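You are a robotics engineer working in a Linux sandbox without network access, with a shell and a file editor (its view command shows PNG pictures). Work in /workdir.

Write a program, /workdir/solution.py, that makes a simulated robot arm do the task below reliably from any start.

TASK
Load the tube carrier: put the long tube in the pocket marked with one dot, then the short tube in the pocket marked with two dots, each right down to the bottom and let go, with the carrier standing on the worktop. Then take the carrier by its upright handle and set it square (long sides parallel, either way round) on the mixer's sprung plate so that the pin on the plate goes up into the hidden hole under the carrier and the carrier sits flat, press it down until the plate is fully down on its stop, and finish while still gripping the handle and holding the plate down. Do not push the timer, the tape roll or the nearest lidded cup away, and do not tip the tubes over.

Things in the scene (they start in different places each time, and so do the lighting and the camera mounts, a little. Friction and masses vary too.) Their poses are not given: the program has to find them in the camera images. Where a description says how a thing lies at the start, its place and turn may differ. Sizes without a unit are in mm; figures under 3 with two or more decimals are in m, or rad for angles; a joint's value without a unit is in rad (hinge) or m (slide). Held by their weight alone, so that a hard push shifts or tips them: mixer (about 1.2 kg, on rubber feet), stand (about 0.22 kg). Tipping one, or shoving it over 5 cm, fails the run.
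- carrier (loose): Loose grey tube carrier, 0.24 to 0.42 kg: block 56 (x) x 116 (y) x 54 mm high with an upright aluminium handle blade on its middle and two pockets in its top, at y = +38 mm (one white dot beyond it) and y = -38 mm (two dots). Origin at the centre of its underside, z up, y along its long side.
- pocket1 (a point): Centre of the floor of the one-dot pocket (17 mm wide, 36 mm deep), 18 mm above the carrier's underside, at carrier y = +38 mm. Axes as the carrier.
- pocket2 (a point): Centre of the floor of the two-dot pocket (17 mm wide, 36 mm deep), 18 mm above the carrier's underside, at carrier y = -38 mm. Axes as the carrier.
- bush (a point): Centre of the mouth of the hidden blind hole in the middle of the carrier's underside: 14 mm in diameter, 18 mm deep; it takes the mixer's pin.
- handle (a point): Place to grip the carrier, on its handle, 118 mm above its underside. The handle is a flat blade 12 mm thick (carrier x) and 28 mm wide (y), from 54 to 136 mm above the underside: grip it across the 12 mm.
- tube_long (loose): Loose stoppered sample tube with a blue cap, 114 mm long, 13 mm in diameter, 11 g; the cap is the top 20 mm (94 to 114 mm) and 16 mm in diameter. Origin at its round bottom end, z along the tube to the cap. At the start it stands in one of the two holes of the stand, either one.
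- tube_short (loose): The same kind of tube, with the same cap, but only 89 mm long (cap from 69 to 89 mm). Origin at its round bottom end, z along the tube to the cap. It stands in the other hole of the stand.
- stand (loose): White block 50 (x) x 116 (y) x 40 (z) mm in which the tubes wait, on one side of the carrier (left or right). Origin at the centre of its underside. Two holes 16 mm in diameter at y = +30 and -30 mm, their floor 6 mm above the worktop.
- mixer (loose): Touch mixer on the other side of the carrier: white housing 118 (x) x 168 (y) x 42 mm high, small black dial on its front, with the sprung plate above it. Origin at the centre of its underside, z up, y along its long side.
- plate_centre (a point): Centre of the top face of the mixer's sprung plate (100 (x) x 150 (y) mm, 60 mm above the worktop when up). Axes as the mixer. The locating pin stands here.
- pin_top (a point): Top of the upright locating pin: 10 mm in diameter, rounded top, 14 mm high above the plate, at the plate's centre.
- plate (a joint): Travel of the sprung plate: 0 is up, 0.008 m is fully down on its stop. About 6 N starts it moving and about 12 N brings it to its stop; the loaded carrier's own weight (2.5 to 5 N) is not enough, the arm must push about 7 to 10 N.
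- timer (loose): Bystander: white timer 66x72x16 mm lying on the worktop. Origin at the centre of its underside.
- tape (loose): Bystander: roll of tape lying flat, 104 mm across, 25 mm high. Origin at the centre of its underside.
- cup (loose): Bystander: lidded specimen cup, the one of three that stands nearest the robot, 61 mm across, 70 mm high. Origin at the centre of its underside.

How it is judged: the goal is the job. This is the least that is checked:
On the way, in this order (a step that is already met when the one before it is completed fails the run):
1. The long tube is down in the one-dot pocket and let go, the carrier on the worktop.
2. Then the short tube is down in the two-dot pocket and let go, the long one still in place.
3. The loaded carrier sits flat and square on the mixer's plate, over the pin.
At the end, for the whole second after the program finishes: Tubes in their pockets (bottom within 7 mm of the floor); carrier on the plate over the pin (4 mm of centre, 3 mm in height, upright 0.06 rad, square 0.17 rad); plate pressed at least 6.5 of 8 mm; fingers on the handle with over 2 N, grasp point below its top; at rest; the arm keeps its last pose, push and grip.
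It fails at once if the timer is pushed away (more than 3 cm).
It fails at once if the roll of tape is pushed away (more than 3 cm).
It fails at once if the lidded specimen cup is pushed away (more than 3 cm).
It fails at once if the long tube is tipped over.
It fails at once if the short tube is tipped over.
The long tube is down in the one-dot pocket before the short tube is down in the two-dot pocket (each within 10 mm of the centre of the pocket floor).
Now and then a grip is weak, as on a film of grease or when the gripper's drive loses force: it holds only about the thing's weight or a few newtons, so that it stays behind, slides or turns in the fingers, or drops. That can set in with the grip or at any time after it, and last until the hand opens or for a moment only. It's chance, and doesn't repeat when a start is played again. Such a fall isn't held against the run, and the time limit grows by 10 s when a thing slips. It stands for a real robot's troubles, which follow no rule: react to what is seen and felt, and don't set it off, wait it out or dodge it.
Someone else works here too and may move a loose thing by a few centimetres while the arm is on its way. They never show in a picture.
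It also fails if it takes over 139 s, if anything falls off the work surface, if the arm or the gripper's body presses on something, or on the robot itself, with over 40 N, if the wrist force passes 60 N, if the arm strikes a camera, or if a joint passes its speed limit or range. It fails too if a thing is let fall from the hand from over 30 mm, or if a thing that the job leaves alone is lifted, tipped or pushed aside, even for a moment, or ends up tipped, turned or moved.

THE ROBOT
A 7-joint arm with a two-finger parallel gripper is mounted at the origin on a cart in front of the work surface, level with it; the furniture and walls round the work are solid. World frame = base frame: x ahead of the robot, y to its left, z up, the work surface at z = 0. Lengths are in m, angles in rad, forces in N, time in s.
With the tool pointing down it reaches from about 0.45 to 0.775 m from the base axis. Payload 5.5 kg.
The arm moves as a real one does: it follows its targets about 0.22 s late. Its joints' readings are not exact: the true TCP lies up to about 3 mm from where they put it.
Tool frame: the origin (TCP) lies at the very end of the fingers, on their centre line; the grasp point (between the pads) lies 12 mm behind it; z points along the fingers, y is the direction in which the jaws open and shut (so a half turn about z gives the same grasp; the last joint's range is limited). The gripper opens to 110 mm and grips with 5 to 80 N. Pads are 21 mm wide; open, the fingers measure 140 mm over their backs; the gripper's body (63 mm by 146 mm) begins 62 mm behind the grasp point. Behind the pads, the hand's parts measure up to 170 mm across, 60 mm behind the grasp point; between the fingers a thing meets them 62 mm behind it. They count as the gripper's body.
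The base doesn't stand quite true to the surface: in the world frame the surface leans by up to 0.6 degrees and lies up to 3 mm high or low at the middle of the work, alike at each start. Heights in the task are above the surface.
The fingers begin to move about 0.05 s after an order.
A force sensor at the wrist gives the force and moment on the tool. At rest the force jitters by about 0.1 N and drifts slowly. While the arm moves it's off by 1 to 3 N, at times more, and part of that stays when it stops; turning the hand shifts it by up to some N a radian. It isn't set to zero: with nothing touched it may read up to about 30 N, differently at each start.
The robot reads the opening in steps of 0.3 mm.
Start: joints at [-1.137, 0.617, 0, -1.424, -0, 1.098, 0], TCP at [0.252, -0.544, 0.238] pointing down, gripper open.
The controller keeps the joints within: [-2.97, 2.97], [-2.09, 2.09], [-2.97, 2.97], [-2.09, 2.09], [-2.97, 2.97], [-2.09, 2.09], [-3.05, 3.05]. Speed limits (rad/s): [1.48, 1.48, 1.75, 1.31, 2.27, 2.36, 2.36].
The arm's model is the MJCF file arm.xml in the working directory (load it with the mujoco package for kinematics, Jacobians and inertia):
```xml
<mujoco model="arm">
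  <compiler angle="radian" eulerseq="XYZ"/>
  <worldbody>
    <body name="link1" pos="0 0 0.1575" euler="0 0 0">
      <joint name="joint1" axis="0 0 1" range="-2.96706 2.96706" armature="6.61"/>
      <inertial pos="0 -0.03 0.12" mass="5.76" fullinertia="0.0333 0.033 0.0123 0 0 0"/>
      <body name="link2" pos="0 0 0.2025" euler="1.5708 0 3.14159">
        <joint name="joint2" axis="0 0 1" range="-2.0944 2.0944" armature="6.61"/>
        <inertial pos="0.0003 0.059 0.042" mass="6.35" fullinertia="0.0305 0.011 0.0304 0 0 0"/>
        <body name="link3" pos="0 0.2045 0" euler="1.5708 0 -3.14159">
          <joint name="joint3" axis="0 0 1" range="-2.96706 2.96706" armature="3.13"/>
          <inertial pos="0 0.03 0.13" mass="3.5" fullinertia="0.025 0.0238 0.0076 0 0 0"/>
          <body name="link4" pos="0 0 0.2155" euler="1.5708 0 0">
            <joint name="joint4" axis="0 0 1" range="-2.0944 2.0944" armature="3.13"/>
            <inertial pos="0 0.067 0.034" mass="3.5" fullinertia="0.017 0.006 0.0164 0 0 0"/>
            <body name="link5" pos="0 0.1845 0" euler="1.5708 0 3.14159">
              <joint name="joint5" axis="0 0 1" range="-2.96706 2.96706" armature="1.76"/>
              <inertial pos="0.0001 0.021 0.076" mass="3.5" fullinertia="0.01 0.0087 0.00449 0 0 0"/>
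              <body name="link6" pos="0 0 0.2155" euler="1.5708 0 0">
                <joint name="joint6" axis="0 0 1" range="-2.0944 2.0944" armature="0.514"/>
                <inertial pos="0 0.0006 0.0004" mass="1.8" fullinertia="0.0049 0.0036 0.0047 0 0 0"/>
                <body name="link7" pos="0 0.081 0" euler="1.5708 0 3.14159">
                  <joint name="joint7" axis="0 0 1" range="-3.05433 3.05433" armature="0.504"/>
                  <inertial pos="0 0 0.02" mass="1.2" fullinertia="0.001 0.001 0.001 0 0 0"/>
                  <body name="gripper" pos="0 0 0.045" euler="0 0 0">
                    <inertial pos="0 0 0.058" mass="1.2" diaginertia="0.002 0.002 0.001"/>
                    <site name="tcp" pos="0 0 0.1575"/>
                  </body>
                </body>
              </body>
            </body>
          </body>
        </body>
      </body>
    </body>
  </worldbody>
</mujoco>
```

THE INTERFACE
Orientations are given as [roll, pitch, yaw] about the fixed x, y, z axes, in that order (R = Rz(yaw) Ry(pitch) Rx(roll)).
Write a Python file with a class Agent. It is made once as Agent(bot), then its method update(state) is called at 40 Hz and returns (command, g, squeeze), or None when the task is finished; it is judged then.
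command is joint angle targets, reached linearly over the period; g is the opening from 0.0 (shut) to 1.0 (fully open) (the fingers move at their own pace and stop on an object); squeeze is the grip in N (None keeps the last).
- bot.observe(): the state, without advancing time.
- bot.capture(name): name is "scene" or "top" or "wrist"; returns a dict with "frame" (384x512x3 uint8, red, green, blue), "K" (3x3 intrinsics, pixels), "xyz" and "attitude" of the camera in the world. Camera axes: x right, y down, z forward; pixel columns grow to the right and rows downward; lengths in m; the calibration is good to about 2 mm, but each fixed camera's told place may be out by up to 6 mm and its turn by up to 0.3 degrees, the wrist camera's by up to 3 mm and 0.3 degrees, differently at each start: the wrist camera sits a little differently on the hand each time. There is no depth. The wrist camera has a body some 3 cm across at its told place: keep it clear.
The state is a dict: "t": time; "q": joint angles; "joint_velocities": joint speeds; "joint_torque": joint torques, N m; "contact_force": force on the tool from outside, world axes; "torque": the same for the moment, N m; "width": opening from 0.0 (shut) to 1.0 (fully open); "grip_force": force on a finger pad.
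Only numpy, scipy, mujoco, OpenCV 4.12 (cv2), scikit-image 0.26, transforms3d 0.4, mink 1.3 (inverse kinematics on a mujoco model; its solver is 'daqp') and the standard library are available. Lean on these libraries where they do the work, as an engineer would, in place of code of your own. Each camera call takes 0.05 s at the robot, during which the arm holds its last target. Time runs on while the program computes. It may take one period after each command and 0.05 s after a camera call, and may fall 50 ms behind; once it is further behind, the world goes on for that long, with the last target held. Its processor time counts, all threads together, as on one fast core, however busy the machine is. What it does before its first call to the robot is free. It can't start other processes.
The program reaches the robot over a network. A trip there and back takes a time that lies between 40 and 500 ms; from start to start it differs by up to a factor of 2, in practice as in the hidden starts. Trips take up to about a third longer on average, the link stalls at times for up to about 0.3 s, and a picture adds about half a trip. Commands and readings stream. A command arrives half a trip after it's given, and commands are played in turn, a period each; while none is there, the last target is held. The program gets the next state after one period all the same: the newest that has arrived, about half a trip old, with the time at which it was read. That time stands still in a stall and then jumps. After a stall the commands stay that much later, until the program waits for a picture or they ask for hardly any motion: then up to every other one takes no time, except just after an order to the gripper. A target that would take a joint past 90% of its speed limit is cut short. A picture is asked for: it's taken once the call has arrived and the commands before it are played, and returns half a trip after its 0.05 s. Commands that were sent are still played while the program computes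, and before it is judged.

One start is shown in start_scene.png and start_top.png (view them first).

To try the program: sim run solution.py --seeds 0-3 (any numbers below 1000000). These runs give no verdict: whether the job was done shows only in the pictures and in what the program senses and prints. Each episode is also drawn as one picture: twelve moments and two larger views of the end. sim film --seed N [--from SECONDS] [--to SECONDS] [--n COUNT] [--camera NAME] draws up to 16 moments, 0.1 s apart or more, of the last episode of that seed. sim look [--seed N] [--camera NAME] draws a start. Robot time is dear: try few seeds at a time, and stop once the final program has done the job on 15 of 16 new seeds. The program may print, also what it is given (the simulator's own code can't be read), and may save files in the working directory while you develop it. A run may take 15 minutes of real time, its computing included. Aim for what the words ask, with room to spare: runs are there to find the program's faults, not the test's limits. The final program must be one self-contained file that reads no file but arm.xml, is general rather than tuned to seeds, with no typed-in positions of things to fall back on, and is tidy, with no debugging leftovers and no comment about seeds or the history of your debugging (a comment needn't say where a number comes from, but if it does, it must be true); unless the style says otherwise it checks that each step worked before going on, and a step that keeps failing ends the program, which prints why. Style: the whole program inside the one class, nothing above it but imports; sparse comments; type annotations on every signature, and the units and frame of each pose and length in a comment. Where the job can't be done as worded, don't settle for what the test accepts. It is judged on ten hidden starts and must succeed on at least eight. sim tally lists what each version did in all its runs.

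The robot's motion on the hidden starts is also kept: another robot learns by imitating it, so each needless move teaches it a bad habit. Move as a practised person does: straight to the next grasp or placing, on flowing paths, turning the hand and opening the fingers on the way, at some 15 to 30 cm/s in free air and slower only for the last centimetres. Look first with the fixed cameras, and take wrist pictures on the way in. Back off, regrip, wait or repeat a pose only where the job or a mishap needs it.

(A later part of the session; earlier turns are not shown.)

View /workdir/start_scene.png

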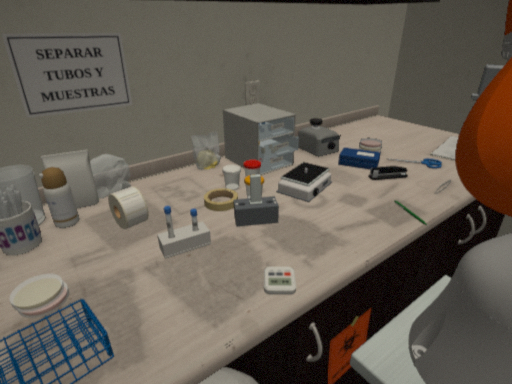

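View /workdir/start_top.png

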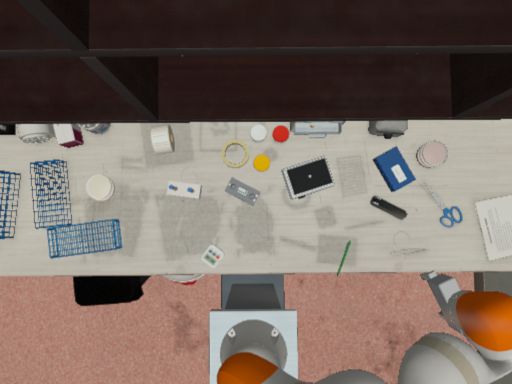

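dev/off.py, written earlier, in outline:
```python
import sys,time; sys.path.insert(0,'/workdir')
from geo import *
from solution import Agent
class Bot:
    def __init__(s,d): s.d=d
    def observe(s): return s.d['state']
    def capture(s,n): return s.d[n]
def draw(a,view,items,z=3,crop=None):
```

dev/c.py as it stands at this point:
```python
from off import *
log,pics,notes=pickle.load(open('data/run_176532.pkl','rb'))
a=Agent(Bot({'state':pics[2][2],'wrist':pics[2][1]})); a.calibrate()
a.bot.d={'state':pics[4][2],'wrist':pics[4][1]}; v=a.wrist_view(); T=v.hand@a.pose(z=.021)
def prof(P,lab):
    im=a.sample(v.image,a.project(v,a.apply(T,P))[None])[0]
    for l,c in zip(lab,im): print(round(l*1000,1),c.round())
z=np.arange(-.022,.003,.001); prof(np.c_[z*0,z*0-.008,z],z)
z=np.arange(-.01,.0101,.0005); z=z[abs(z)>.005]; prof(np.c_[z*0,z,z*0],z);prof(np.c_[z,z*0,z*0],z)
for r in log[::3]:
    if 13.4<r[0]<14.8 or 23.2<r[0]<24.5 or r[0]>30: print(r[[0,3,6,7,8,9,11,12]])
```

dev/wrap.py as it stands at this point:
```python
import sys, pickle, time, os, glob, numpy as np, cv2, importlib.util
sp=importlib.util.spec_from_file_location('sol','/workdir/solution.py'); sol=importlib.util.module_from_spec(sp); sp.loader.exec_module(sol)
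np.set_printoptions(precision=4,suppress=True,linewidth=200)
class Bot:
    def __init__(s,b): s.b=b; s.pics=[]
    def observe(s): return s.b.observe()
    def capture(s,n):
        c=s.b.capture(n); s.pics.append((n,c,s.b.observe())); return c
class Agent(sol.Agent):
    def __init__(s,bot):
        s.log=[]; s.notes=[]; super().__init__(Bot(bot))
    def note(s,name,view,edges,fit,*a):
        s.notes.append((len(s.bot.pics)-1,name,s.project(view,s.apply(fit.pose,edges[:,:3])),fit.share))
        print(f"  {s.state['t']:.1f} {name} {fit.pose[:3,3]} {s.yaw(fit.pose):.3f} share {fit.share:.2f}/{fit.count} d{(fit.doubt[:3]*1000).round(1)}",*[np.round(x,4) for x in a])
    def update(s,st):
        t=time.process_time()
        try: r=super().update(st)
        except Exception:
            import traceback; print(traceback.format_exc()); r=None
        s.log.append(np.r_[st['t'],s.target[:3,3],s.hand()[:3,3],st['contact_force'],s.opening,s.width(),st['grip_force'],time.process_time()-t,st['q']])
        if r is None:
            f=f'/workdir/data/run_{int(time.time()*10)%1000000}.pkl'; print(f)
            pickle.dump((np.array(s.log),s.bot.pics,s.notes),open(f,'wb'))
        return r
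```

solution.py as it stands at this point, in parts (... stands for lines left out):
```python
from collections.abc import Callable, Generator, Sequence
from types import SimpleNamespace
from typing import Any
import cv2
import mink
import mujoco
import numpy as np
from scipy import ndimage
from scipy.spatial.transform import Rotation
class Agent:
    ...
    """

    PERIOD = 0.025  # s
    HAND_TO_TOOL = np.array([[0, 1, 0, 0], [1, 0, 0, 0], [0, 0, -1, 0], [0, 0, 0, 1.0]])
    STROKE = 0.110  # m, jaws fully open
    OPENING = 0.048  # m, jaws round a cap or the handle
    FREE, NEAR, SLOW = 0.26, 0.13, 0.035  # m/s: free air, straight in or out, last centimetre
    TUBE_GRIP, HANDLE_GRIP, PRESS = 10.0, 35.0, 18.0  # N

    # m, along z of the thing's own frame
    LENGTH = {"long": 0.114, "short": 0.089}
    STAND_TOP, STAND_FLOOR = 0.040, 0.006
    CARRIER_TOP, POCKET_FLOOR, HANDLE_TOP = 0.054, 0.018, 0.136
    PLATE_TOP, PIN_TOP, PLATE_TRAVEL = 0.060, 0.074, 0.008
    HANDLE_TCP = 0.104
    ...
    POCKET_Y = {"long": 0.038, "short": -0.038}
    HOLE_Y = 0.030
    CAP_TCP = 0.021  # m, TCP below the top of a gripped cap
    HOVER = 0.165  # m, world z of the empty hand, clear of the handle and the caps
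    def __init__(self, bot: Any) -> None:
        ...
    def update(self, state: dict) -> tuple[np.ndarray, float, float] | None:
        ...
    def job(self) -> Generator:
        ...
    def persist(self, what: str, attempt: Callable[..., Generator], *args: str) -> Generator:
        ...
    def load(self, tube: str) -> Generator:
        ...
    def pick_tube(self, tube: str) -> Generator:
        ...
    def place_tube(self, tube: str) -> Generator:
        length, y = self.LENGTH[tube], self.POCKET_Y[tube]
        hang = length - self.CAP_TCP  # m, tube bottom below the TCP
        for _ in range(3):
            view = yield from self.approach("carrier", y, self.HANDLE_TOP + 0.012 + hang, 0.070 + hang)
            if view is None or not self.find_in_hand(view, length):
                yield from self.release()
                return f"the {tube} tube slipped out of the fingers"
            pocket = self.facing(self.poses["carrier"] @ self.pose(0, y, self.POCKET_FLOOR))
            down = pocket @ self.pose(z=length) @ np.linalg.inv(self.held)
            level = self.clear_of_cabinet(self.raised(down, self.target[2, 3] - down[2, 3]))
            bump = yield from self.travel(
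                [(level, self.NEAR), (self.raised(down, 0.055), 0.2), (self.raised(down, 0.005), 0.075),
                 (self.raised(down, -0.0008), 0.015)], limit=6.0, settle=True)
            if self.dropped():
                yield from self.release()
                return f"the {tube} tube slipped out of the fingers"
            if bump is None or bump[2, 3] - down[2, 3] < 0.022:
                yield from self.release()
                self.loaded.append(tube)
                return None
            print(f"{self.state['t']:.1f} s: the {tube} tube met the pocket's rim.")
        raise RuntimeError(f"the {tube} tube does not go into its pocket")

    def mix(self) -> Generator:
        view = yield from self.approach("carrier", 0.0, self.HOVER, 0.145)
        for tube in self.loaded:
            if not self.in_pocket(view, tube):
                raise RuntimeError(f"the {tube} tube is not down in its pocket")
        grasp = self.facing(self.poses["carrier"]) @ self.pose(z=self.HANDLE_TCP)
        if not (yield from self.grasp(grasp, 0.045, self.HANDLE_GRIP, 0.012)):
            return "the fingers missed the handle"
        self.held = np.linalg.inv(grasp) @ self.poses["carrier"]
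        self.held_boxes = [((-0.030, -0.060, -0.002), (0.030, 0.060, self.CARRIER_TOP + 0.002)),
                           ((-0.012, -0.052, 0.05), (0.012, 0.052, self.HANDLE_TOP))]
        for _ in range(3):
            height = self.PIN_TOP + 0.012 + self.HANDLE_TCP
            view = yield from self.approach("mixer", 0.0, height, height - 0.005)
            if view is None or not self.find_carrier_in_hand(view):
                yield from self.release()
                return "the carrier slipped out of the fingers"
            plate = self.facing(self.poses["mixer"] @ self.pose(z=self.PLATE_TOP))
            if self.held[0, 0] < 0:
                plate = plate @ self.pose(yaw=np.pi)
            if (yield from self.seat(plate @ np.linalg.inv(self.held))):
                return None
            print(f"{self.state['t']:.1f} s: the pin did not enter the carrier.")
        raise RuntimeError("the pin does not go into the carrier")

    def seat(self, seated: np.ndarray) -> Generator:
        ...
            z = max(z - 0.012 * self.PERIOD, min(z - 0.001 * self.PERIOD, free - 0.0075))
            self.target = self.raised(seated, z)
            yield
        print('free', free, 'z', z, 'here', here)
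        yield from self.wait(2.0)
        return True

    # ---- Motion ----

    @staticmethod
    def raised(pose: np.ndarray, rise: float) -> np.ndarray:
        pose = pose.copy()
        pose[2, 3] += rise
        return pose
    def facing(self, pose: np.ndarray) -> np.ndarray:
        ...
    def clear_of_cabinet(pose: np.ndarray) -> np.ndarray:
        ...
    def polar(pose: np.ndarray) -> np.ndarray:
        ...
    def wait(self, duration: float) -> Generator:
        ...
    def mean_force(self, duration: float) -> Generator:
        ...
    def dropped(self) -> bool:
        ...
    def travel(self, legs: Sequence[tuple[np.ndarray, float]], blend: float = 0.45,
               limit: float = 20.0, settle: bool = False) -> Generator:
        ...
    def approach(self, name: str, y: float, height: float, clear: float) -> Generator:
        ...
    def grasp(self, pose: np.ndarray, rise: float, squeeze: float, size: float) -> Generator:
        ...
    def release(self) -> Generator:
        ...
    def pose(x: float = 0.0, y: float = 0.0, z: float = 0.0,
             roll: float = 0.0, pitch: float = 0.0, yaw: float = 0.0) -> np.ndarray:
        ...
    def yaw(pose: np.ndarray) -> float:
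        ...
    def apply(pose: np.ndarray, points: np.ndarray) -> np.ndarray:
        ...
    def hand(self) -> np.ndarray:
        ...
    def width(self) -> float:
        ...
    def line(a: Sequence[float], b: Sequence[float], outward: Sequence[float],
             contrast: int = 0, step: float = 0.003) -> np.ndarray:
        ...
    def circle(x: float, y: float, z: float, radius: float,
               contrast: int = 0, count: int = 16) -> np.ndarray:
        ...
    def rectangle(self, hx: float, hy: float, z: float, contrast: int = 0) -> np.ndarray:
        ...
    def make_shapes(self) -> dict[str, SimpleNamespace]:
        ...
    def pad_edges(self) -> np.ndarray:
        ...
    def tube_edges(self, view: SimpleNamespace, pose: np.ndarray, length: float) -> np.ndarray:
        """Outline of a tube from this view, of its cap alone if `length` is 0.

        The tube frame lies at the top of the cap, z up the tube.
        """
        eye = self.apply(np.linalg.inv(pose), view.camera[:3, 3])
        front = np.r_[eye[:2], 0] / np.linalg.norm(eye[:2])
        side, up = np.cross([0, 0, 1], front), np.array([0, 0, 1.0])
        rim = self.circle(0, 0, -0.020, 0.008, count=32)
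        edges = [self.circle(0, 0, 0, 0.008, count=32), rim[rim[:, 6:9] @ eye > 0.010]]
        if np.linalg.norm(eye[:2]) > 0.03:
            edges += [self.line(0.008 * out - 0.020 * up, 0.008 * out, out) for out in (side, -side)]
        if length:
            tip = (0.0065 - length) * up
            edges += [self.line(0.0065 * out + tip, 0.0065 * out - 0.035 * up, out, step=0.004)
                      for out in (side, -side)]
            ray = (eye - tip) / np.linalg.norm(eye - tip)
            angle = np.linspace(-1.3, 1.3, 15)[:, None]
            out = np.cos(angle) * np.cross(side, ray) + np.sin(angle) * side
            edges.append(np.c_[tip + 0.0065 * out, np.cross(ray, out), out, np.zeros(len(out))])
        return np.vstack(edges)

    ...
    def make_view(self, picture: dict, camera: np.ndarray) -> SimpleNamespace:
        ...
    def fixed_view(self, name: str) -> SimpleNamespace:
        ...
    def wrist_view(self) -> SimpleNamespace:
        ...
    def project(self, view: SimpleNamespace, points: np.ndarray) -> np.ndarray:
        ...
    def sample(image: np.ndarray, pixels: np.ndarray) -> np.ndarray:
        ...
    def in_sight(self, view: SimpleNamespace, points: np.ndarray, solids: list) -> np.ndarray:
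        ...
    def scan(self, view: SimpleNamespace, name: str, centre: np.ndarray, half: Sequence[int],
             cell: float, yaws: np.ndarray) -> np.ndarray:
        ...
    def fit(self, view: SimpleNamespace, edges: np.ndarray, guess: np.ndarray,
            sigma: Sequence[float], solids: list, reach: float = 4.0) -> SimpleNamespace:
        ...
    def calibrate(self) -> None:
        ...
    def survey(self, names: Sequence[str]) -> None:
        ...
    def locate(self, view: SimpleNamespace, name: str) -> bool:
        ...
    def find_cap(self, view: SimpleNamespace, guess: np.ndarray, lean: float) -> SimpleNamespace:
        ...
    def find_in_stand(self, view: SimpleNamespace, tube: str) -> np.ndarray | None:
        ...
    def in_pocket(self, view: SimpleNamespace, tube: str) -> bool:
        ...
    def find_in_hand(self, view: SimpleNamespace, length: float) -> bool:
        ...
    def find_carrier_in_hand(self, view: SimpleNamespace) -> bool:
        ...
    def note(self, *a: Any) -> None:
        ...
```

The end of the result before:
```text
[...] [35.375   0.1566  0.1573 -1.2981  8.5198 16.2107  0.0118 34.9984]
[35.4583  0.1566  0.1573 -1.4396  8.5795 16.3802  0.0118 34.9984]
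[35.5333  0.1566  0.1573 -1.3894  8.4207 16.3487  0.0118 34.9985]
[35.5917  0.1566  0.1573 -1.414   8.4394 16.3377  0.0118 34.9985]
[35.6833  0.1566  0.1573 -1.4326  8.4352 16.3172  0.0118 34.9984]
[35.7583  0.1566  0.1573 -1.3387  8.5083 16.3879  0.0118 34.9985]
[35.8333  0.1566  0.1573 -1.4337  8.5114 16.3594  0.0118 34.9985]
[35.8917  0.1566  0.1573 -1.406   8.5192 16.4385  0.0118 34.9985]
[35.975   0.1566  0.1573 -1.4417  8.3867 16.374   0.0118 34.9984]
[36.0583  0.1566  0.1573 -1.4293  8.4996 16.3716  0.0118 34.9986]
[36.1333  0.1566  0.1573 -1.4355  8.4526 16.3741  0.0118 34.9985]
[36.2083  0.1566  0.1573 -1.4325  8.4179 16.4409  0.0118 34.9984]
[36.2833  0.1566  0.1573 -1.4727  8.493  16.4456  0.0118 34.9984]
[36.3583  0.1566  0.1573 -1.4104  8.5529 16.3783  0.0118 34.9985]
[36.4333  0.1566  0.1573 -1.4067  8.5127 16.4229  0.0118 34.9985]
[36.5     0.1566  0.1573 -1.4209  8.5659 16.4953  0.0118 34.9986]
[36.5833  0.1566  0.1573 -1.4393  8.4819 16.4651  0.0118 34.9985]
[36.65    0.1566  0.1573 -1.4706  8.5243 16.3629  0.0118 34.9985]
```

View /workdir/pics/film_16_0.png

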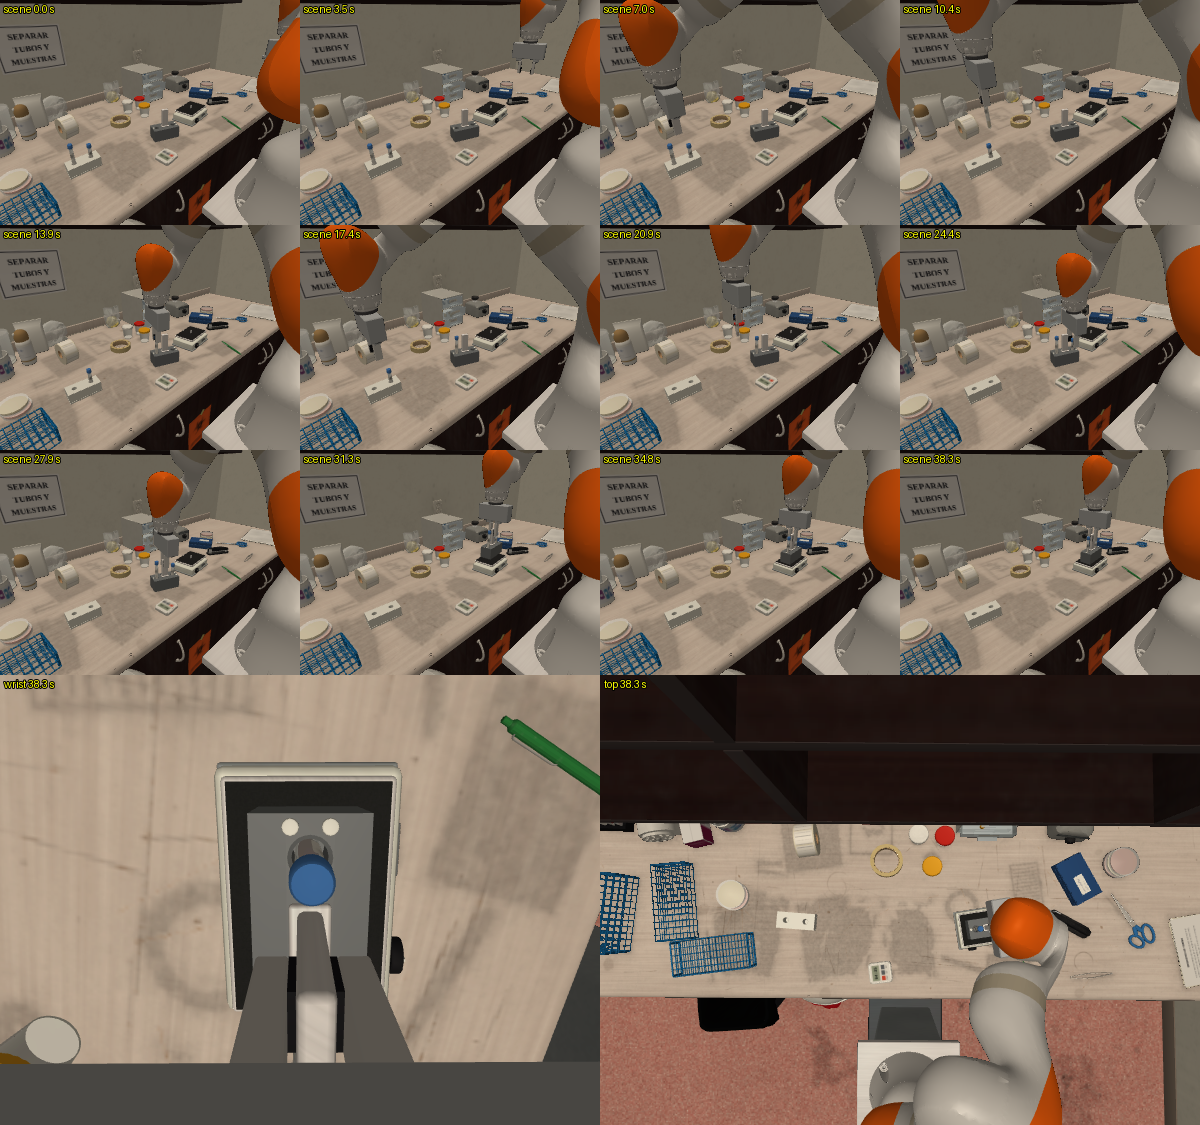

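```bash
cd /workdir; cat > dev/c.py <<'E'
from off import *
import itertools
log,pics,notes=pickle.load(open('data/run_176532.pkl','rb'))
a=Agent(Bot({'state':pics[2][2],'wrist':pics[2][1]})); a.calibrate()
_,P=pickle.load(open('data/probe.pkl','rb'))
def V(c,st): a.bot.d={'state':st,'wrist':c}; return a.wrist_view()
obs=[]
for c,st in [(pics[3][1],pics[3][2]),(P[3],P[3]['st']),(P[4],P[4]['st']),(P[5],P[5]['st'])]:
    v=V(c,st); a.poses['stand']=a.pose(.5246,.3479,-.002,yaw=-.068); print(a.locate(v,'stand'),a.poses['stand'][:3,3])
    obs+=[(v,a.poses['stand']@a.pose(0,.03,.12)),(v,a.poses['stand']@a.pose(0,-.03,.095))]
def E(v,pose,rt,rb,L):
    eye=a.apply(np.linalg.inv(pose),v.camera[:3,3]); rim=a.circle(0,0,-L,rb,count=32)
    return np.vstack([a.circle(0,0,0,rt,count=32),rim[rim[:,6:9]@eye>.012]])
R=[]
for rt,rb,L,dz in itertools.product((.007,.0072,.0074,.0076,.0078),(.0074,.0077,.008),np.arange(.011,.021,.001),(-.001,0,.001)):
    fs=[a.fit(v,E(v,p@a.pose(z=dz),rt,rb,L),p@a.pose(z=dz),[.002,.002,1e-4,1e-4,1e-4,1e-4],[],4) for v,p in obs]
    R.append((np.mean([f.share for f in fs]),rt,rb,L,dz,*[(np.linalg.inv(p)@f.pose)[1,3]*1000 for f,(v,p) in zip(fs,obs)]))
print(np.array(sorted(R)[::-1][:25]))
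L=[]
for v,p in obs:
    u=a.project(v,p[:3,3]).astype(int); im=draw(a,v,[(E(v,p,.0074,.0078,.014),p,(255,0,0))],6,(u[1]-45,u[1]+30,u[0]-35,u[0]+35)); L.append(im)
grid(L,4,'pics/o.png')
E
python dev/c.py
```

View /workdir/pics/o.png

```text
True [ 0.5246  0.348  -0.002 ]
True [ 0.5248  0.3479 -0.0018]
True [ 0.5248  0.3479 -0.0017]
True [ 0.5243  0.3482 -0.0018]
[[ 0.7762  0.0078  0.0077  0.012   0.001  -0.8834 -0.0041 -0.3955  0.2771 -0.3672  0.3263 -0.9341  0.3734]
 [ 0.7762  0.0078  0.0077  0.011   0.001  -1.0808 -0.0751 -0.5393  0.2289 -0.5025  0.3334 -1.2018  0.3786]
 [ 0.7761  0.0078  0.0077  0.012   0.     -0.3112  0.1842 -0.0158  0.2297 -0.0077  0.3027 -0.3777  0.4508]
 [ 0.7749  0.0078  0.008   0.011   0.001  -0.8983  0.066  -0.3967  0.3444 -0.3752  0.33   -1.023   0.3685]
 [ 0.7631  0.0078  0.0074  0.012   0.001  -1.0734 -0.1569 -0.6065  0.1064 -0.5601  0.3515 -1.1365  0.375 ]
 [ 0.7583  0.0078  0.008   0.012   0.     -0.1969  0.3184  0.1287  0.4458  0.1195  0.4122 -0.2175  0.4917]
 [ 0.7579  0.0078  0.008   0.011   0.     -0.3497  0.2747  0.0013  0.4296  0.0134  0.3871 -0.4202  0.5025]
 [ 0.7549  0.0078  0.0074  0.013   0.001  -0.8671 -0.0861 -0.4224  0.1394 -0.4073  0.3343 -1.0049  0.3751]
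 [ 0.7537  0.0078  0.0077  0.013   0.     -0.2217  0.2623  0.1133  0.2355  0.0933  0.3297 -0.3527  0.3696]
 [ 0.7485  0.0078  0.0077  0.012  -0.001   0.2048  0.389   0.3762  0.1616  0.3719  0.2666  0.1801  0.133 ]
 [ 0.7473  0.0078  0.0077  0.011   0.     -0.5736  0.1571 -0.1505  0.2298 -0.1036  0.3124 -0.7621  0.4629]
 [ 0.7463  0.0078  0.0077  0.013  -0.001   0.3662  0.4659  0.5321  0.1807  0.5243  0.2807  0.3587  0.1287]
 [ 0.744   0.0078  0.0074  0.013   0.     -0.2937  0.1276 -0.0339  0.0476 -0.0443  0.3877 -0.3259  0.5088]
 [ 0.738   0.0078  0.008   0.012  -0.001   0.367   0.5354  0.5428  0.5428  0.5369  0.3833  0.3736  0.3234]
 [ 0.7376  0.0078  0.0074  0.012   0.     -0.5118  0.0876 -0.2298  0.031  -0.2851  0.3669 -0.6319  0.499 ]
 [ 0.7372  0.0078  0.008   0.012   0.001  -0.7423  0.1066 -0.3238  0.3538 -0.3121  0.3588 -0.5015  0.3579]
 [ 0.7366  0.0072  0.008   0.013   0.001   0.0977  0.6157  0.341   0.9849  0.3835 -0.5106  0.0876 -0.4432]
 [ 0.7357  0.0078  0.0077  0.013   0.001  -0.8045  0.0463 -0.3523  0.2778 -0.2859  0.3142 -0.371   0.3833]
 [ 0.7285  0.0078  0.008   0.011  -0.001   0.2141  0.4812  0.4192  0.5308  0.4032  0.3773  0.241   0.3213]
 [ 0.7262  0.0072  0.008   0.013   0.      0.5753  0.7869  0.7442  1.0181  0.752  -0.4879  0.5894 -0.5139]
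 [ 0.726   0.0078  0.0074  0.014   0.     -0.2925  0.188   0.0693  0.0695  0.0772  0.3831 -0.3529  0.5053]
 [ 0.7228  0.0072  0.008   0.014   0.      0.7477  0.8327  0.8563  1.0039  0.8314 -0.4852  0.8842 -0.5038]
 [ 0.7172  0.0078  0.0074  0.014   0.001  -0.9038 -0.0149 -0.3819  0.1052 -0.3427  0.3664 -0.2428  0.3806]
 [ 0.7162  0.0078  0.0077  0.014   0.      0.2577  0.3007  0.0947  0.2353  0.0719  0.2996 -0.3849  0.4678]
 [ 0.7131  0.0072  0.008   0.014   0.001   0.2825  0.6472  0.5046  0.9814  0.5152 -0.523   0.3951 -0.4457]]
```

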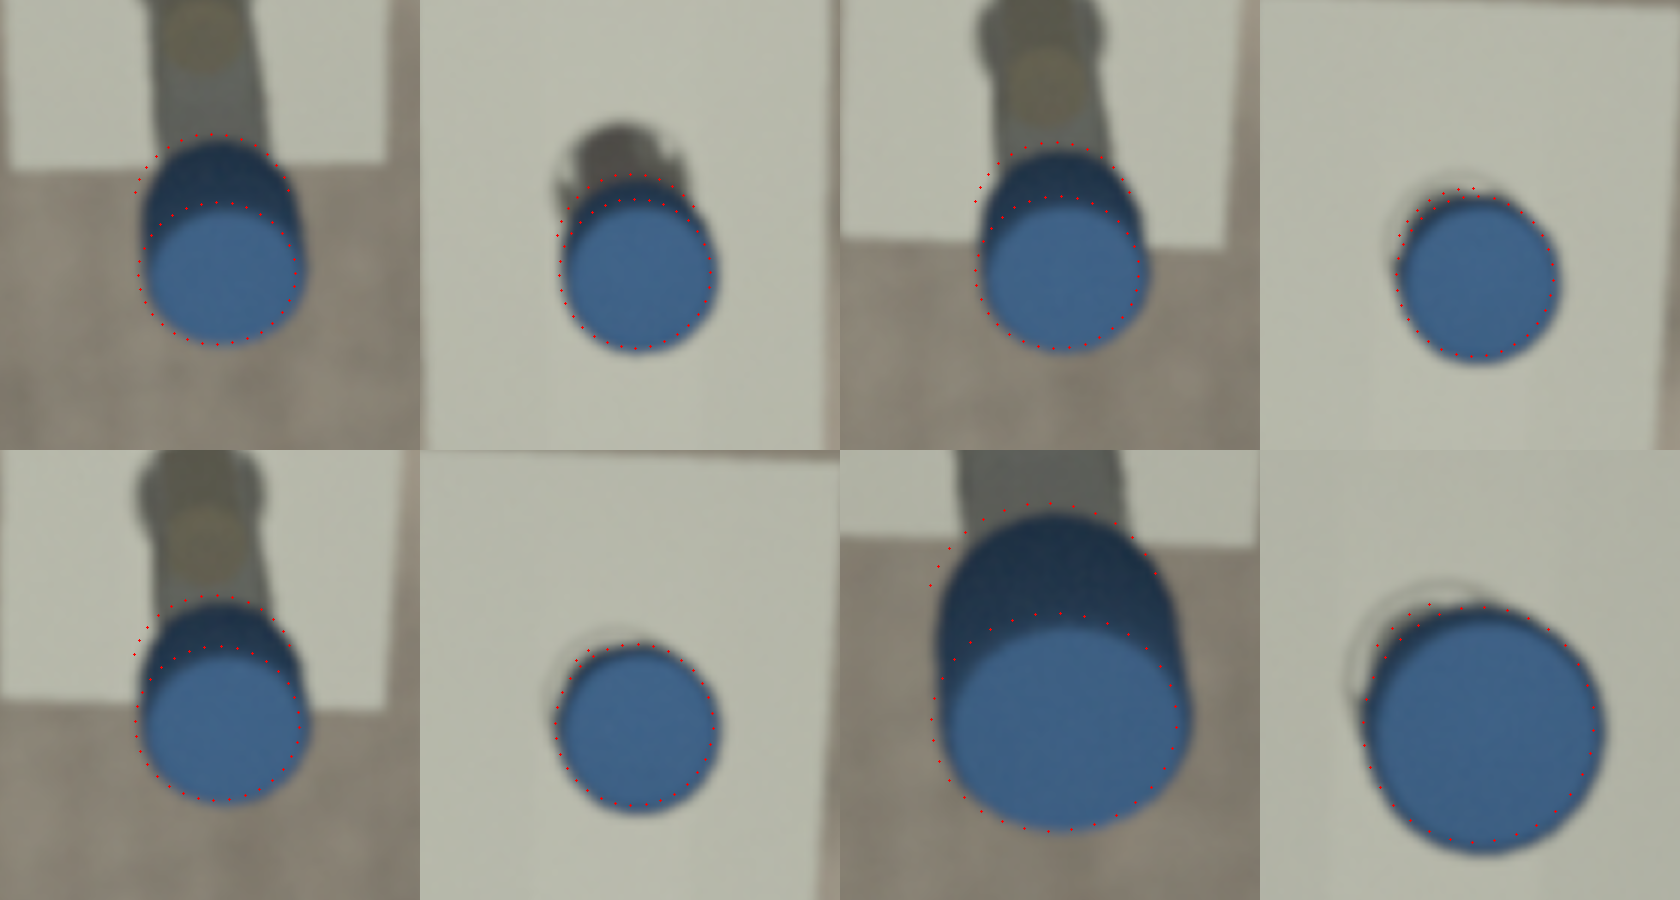

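```bash
cd /workdir; python - <<'E'
s=open('solution.py').read()
a=s.index("        rim = self.circle(0, 0, -0.020"); b=s.index("        if length:")
s=s[:a]+'''        radius, depth = 0.0077, 0.012  # m, the blue part of the cap
        top, face, rim = (self.circle(0, 0, z, r, count=32)
                          for z, r in ((0, radius), (0, 0.0065), (-depth, radius)))
        facing = top[:, 6:9] @ eye
        edges = [top[facing < 0.010], face[facing > 0.025], rim[facing >= 0.010]]
        if np.linalg.norm(eye[:2]) > 0.03:
            edges += [self.line(radius * out - depth * up, radius * out, out) for out in (side, -side)]
'''+s[b:]
a=s.index("        for _ in range(3):\n            height = self.PIN_TOP"); b=s.index("    # ---- Motion")
s=s[:a]+'''        seated = self.facing(self.poses["mixer"] @ self.pose(z=self.PLATE_TOP))
        if np.linalg.norm((self.poses["carrier"] - seated)[:3, 3]) < 0.004:
            return (yield from self.press(grasp, 0.0))
        for _ in range(3):
            height = self.PIN_TOP + 0.016 + self.HANDLE_TCP
            view = yield from self.approach("mixer", 0.0, height, height - 0.005)
            if view is None or not self.find_carrier_in_hand(view):
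                yield from self.release()
                return "the carrier slipped out of the fingers"
            plate = self.facing(self.poses["mixer"] @ self.pose(z=self.PLATE_TOP))
            if self.held[0, 0] < 0:
                plate = plate @ self.pose(yaw=np.pi)
            mishap = yield from self.press(plate @ np.linalg.inv(self.held), self.PIN_TOP - self.PLATE_TOP)
            if mishap is None or self.held is None:
                self.poses["carrier"] = plate
                return mishap
            print(f"{self.state['t']:.1f} s: {mishap}.")
        raise RuntimeError("the pin does not go into the carrier")

    def press(self, seated: np.ndarray, gap: float) -> Generator:
        """Lowers the carrier from `gap` above the hand pose `seated` and pushes the plate to its stop.

        Heights here are the hand's, above `seated`. The readings come late, so the command never
        leads the last height without contact by much more than the plate can give.
        """
        zero = yield from self.mean_force(0.1)
        if gap:
            level = self.raised(seated, max(self.target[2, 3] - seated[2, 3], gap + 0.010))
            yield from self.travel([(level, 0.06), (self.raised(seated, gap - 0.002), self.SLOW)], 0.3)
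        z, free = self.target[2, 3] - seated[2, 3], gap + (0.001 if gap else 0.0)
        firm_since = None
        for _ in self.wait(12.0):
            push = self.state["contact_force"][2] - zero[2]
            here = self.hand()[2, 3] - seated[2, 3]
            if push < 2.5:
                free = min(free, here)
            elif free > 0.007 and free - here > 0.003:
                return "the pin did not enter the carrier"
            sunk = min(free, 0.003) - here
            if sunk > self.PLATE_TRAVEL + 0.0025 or free < -0.005 or self.dropped():
                break
            if push < self.PRESS:
                firm_since = None
                lowest = min(free - self.PLATE_TRAVEL - 0.0005, here - 0.0005)
                z = min(z - 3e-5 * (self.PRESS + 3 - push) * self.PERIOD,
                        max(z - 0.014 * self.PERIOD, lowest))
            elif firm_since is None:
                firm_since = self.state["t"]
            elif self.state["t"] - firm_since > 0.7:
                print('  free', free, 'z', z, 'here', here, 'push', push)
                return None
            self.target = self.raised(seated, z)
            yield
        print('  free', free, 'z', z, 'here', here, 'push', push)
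        yield from self.release()
        return "the fingers slid on the handle"

'''+s[b:]
s=s.replace("10.0, 35.0, 18.0","10.0, 35.0, 16.0")
open('solution.py','w').write(s)
E
sim run dev/wrap.py --seeds 1-4 | tee /tmp/out
```

```text
seed 1: ran (21.97 s, 0.6 s of it while the program computed)
  peaks (forces smoothed over 0.04 s; joint_speed as a share of its limit): {'wrist_N': 19.39, 'joint_speed': 0.31}
  printed:
      5.6 stand [ 0.5029 -0.2839  0.0022] 0.177 share 0.91/102 d[0.1 0.1 0.6] [0.9107] 0.6105
      5.6 cap [ 0.4988 -0.2617  0.1221] 0.177 share 0.17/9 d[0.3 0.5 0.5] 0.2349 [ 0.0013 -0.0074 -0.    ]
      5.6 cap [ 0.5072 -0.3072  0.0972] 0.177 share 0.54/26 d[0.2 0.2 0.5] 0.5087 [-0.0009  0.0062 -0.    ]
      5.6 cap [ 0.5081 -0.3133  0.1223] 0.177 share 0.92/44 d[0.1 0.2 0.5] 0.4362 [-0.      0.0001  0.0002]
      5.6 cap [ 0.4976 -0.2551  0.0973] 0.177 share 1.00/53 d[0.1 0.2 0.5] 0.5081 [ 0.0001 -0.0007  0.0001]
    9.4 s: the long tube slipped out of the fingers.
      11.5 stand [ 0.5029 -0.2841  0.0022] 0.177 share 0.94/105 d[0.1 0.1 0.5] [0.9375] 0.6188
      11.5 cap [ 0.4997 -0.2621  0.1222] 0.177 share 0.25/13 d[0.3 0.5 0.5] 0.2236 [ 0.0022 -0.0075 -0.    ]
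      11.5 cap [ 0.5068 -0.3072  0.0972] 0.177 share 0.48/23 d[0.2 0.2 0.5] 0.496 [-0.0014  0.0064  0.    ]
      11.5 cap [ 0.5083 -0.3133  0.1223] 0.177 share 0.85/41 d[0.1 0.2 0.5] 0.4075 [0.0001 0.0003 0.0001]
      11.5 cap [ 0.4977 -0.2552  0.0973] 0.177 share 1.00/53 d[0.1 0.2 0.5] 0.4762 [ 0.0001 -0.0006  0.0001]
      17.0 carrier [ 0.5567  0.0136 -0.0004] -0.034 share 0.92/185 d[0.1 0.1 0.5] [0.9204 0.7811] 0.6724
      17.0 held [0.5538 0.0542 0.2621] 0.003 share 0.94/96 d[0.1 0.3 0.5] 0 [0.0097 0.0002] [ 0.     -0.0007  0.0211]
    Giving up: something is in the way to the stand.
    /workdir/data/run_177854.pkl
seed 2: ran (38.48 s, 0.75 s of it while the program computed)
  peaks (forces smoothed over 0.04 s; joint_speed as a share of its limit): {'wrist_N': 20.51, 'joint_speed': 0.3}; upsets: ['carrier was moved 19 mm at 5.9 s']
  printed:
      7.6 stand [ 0.497   0.2787 -0.0009] -0.142 share 0.95/106 d[0.1 0.1 0.5] [0.9464] 0.7448
      7.6 cap [0.5004 0.3038 0.1191] -0.142 share 0.26/14 d[0.3 0.3 0.5] 0.3393 [-0.0009 -0.0046  0.    ]
      7.6 cap [0.4927 0.2562 0.0941] -0.142 share 0.35/17 d[0.2 0.2 0.5] 0.7932 [-0.      0.0072 -0.    ]
      7.6 cap [0.4925 0.2495 0.1192] -0.142 share 1.00/48 d[0.1 0.2 0.5] 0.6754 [-0.0002  0.0005  0.0001]
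      7.6 cap [0.501  0.3081 0.0942] -0.142 share 0.96/51 d[0.1 0.3 0.5] 0.6238 [-0.0003 -0.0003  0.0001]
      12.2 carrier [0.5918 0.0262 0.0004] -0.000 share 0.94/190 d[0.1 0.1 0.5] [0.936  0.7783] 0.728
      12.2 held [0.5764 0.0827 0.2617] -0.003 share 0.93/97 d[0.1 0.4 0.6] 0 [0.0042 0.0005] [-0.     -0.0003  0.0207]
      17.5 stand [ 0.497   0.2787 -0.001 ] -0.141 share 0.95/106 d[0.1 0.1 0.5] [0.9464] 0.7472
      17.5 cap [0.501  0.308  0.0941] -0.141 share 0.96/52 d[0.1 0.3 0.5] 0.6278 [-0.0002 -0.0004  0.0001]
      17.5 cap [0.4949 0.2565 0.094 ] -0.141 share 0.06/3 d[1.2 0.4 0.5] -0.0479 [0.0021 0.0075 0.    ]
      22.8 carrier [0.591  0.0265 0.0006] 0.001 share 0.84/103 d[0.2 0.2 1. ] [0.8443] 0.5134
      22.8 held [ 0.5917 -0.0052  0.2374] -0.004 share 0.79/72 d[0.1 0.4 0.6] 0 [ 0.0227 -0.0013] [-0.      0.      0.0211]
      27.2 carrier [0.5912 0.0271 0.0003] 0.000 share 0.79/140 d[0.1 0.2 0.4] [0.791] 0.6851
      27.2 cap [0.5913 0.0639 0.1324] 0.000 share 0.98/52 d[0.1 0.3 0.5] 0.6518 [ 0.0001 -0.0012  0.0002]
      27.2 cap [ 0.5912 -0.013   0.1073] 0.000 share 0.69/33 d[0.2 0.2 0.5] 0.7403 [-0.     -0.0021  0.    ]
      31.7 mixer [ 0.5072 -0.1627  0.0013] -0.307 share 1.00/116 d[0.1 0.1 0.3] [1.] 0.661
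      31.7 heldc [ 0.5129 -0.1542  0.207 ] -0.342 share 0.86/66 d[0.2 0.9 0.5] 0 [-0.0057 -0.    ] [-0.     -0.0002 -0.1028]
      free 0.002252532190648665 z -0.0068390930337299885 here -0.006407909822411739 push 21.602610927429417
    Done: the loaded carrier holds the plate down.
    /workdir/data/run_177932.pkl
seed 3: ran (26.43 s, 0.7 s of it while the program computed)
  peaks (forces smoothed over 0.04 s; joint_speed as a share of its limit): {'wrist_N': 21.15, 'joint_speed': 0.39}; upsets: ['carrier was moved 25 mm at 6.2 s']
  printed:
      5.1 stand [ 0.4282 -0.2157  0.0018] 0.184 share 0.98/110 d[0.1 0.2 0.5] [0.9821] 0.694
      5.1 cap [ 0.4226 -0.1867  0.1219] 0.184 share 1.00/53 d[0.1 0.3 0.5] 0.627 [-0.0001 -0.0005  0.0001]
      5.1 cap [ 0.4335 -0.2452  0.0969] 0.184 share 1.00/51 d[0.1 0.2 0.5] 0.6498 [-0.0002  0.      0.0001]
      5.1 cap [ 0.436  -0.2514  0.1218] 0.184 share 0.35/18 d[0.1 0.3 0.5] 0.3071 [ 0.0023 -0.0062  0.    ]
      5.1 cap [ 0.4216 -0.1814  0.0968] 0.184 share 0.28/15 d[0.2 0.3 0.5] 0.3322 [-0.0011  0.0049 -0.    ]
      9.9 carrier [ 0.4447  0.0828 -0.0014] 0.462 share 0.79/136 d[0.1 0.2 0.8] [0.7907 0.7625] 0.459
      11.5 carrier [ 0.4452  0.0826 -0.0009] 0.461 share 0.81/149 d[0.1 0.2 0.7] [0.8142 0.7416] 0.4762
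      11.5 held [0.429  0.115  0.2605] 0.460 share 0.90/93 d[0.1 0.3 0.6] 0 [ 0.01  -0.004] [-0.0001  0.      0.0208]
      16.8 stand [ 0.4281 -0.2156  0.0016] 0.183 share 1.00/112 d[0.1 0.1 0.4] [1.] 0.7159
      16.8 cap [ 0.4197 -0.1919  0.0966] 0.183 share 0.11/6 d[0.6 0.4 0.5] -0.126 [-0.003  -0.0058 -0.    ]
      16.8 cap [ 0.4336 -0.2453  0.0967] 0.183 share 0.85/40 d[0.1 0.2 0.5] 0.6775 [ 0.     -0.0002  0.0001]
      21.8 carrier [ 0.4444  0.0828 -0.001 ] 0.463 share 0.90/94 d[0.2 0.3 1.2] [0.8952] 0.4292
      21.8 held [0.4629 0.0438 0.2358] 0.457 share 0.87/79 d[0.1 0.3 0.6] 0 [0.0128 0.0013] [-0.0001 -0.0002  0.0208]
    Giving up: something is in the way to the carrier.
    /workdir/data/run_177847.pkl
seed 4: ran (26.16 s, 0.68 s of it while the program computed)
  peaks (forces smoothed over 0.04 s; joint_speed as a share of its limit): {'wrist_N': 21.3, 'joint_speed': 0.47}
  printed:
      7.1 stand [ 0.5971  0.2631 -0.0008] -0.409 share 0.95/106 d[0.1 0.2 0.6] [0.9464] 0.7562
      7.1 cap [0.6071 0.2861 0.1192] -0.409 share 0.28/15 d[0.3 0.3 0.5] 0.3313 [-0.0019 -0.0045  0.    ]
      7.1 cap [0.5867 0.2422 0.0942] -0.409 share 0.44/21 d[0.2 0.2 0.5] 0.7181 [ 0.0015  0.0067 -0.    ]
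      7.1 cap [0.5847 0.236  0.1193] -0.409 share 0.94/45 d[0.1 0.2 0.5] 0.5697 [-0.0005  0.0005  0.0001]
      7.1 cap [0.6084 0.2902 0.0943] -0.409 share 0.98/52 d[0.1 0.2 0.5] 0.5377 [-0.0006 -0.0004  0.0001]
      11.5 carrier [ 0.463   0.0027 -0.0013] -0.582 share 0.58/124 d[0.2 0.2 0.8] [0.5822 0.4178] 0.4142
      11.5 held [0.4863 0.041  0.2618] -0.606 share 0.97/95 d[0.1 0.3 0.6] 0 [ 0.0068 -0.0014] [ 0.0001 -0.0004  0.0207]
      16.2 stand [ 0.597   0.2631 -0.0008] -0.409 share 0.95/106 d[0.1 0.2 0.5] [0.9464] 0.7663
      16.2 cap [0.6083 0.2902 0.0943] -0.409 share 0.98/52 d[0.1 0.3 0.5] 0.5317 [-0.0006 -0.0004  0.0001]
      16.2 cap [0.583  0.2397 0.0942] -0.409 share 0.08/4 d[0.8 0.5 0.5] 0.0082 [-0.002   0.0041 -0.    ]
      21.4 carrier [ 0.4622  0.0034 -0.0007] -0.583 share 0.79/85 d[0.2 0.3 1.6] [0.787] 0.3921
      21.4 held [ 0.4448 -0.0266  0.2352] -0.581 share 0.86/74 d[0.1 0.3 0.6] 0 [-0.0066 -0.0029] [0.     0.0006 0.0205]
    Giving up: something is in the way to the carrier.
    /workdir/data/run_177848.pkl
seed 1 drawn, picture: /workdir/pics/film_20_1.png
seed 2 drawn, picture: /workdir/pics/film_20_2.png
seed 3 drawn, picture: /workdir/pics/film_20_3.png
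seed 4 drawn, picture: /workdir/pics/film_20_4.png
4 run
```

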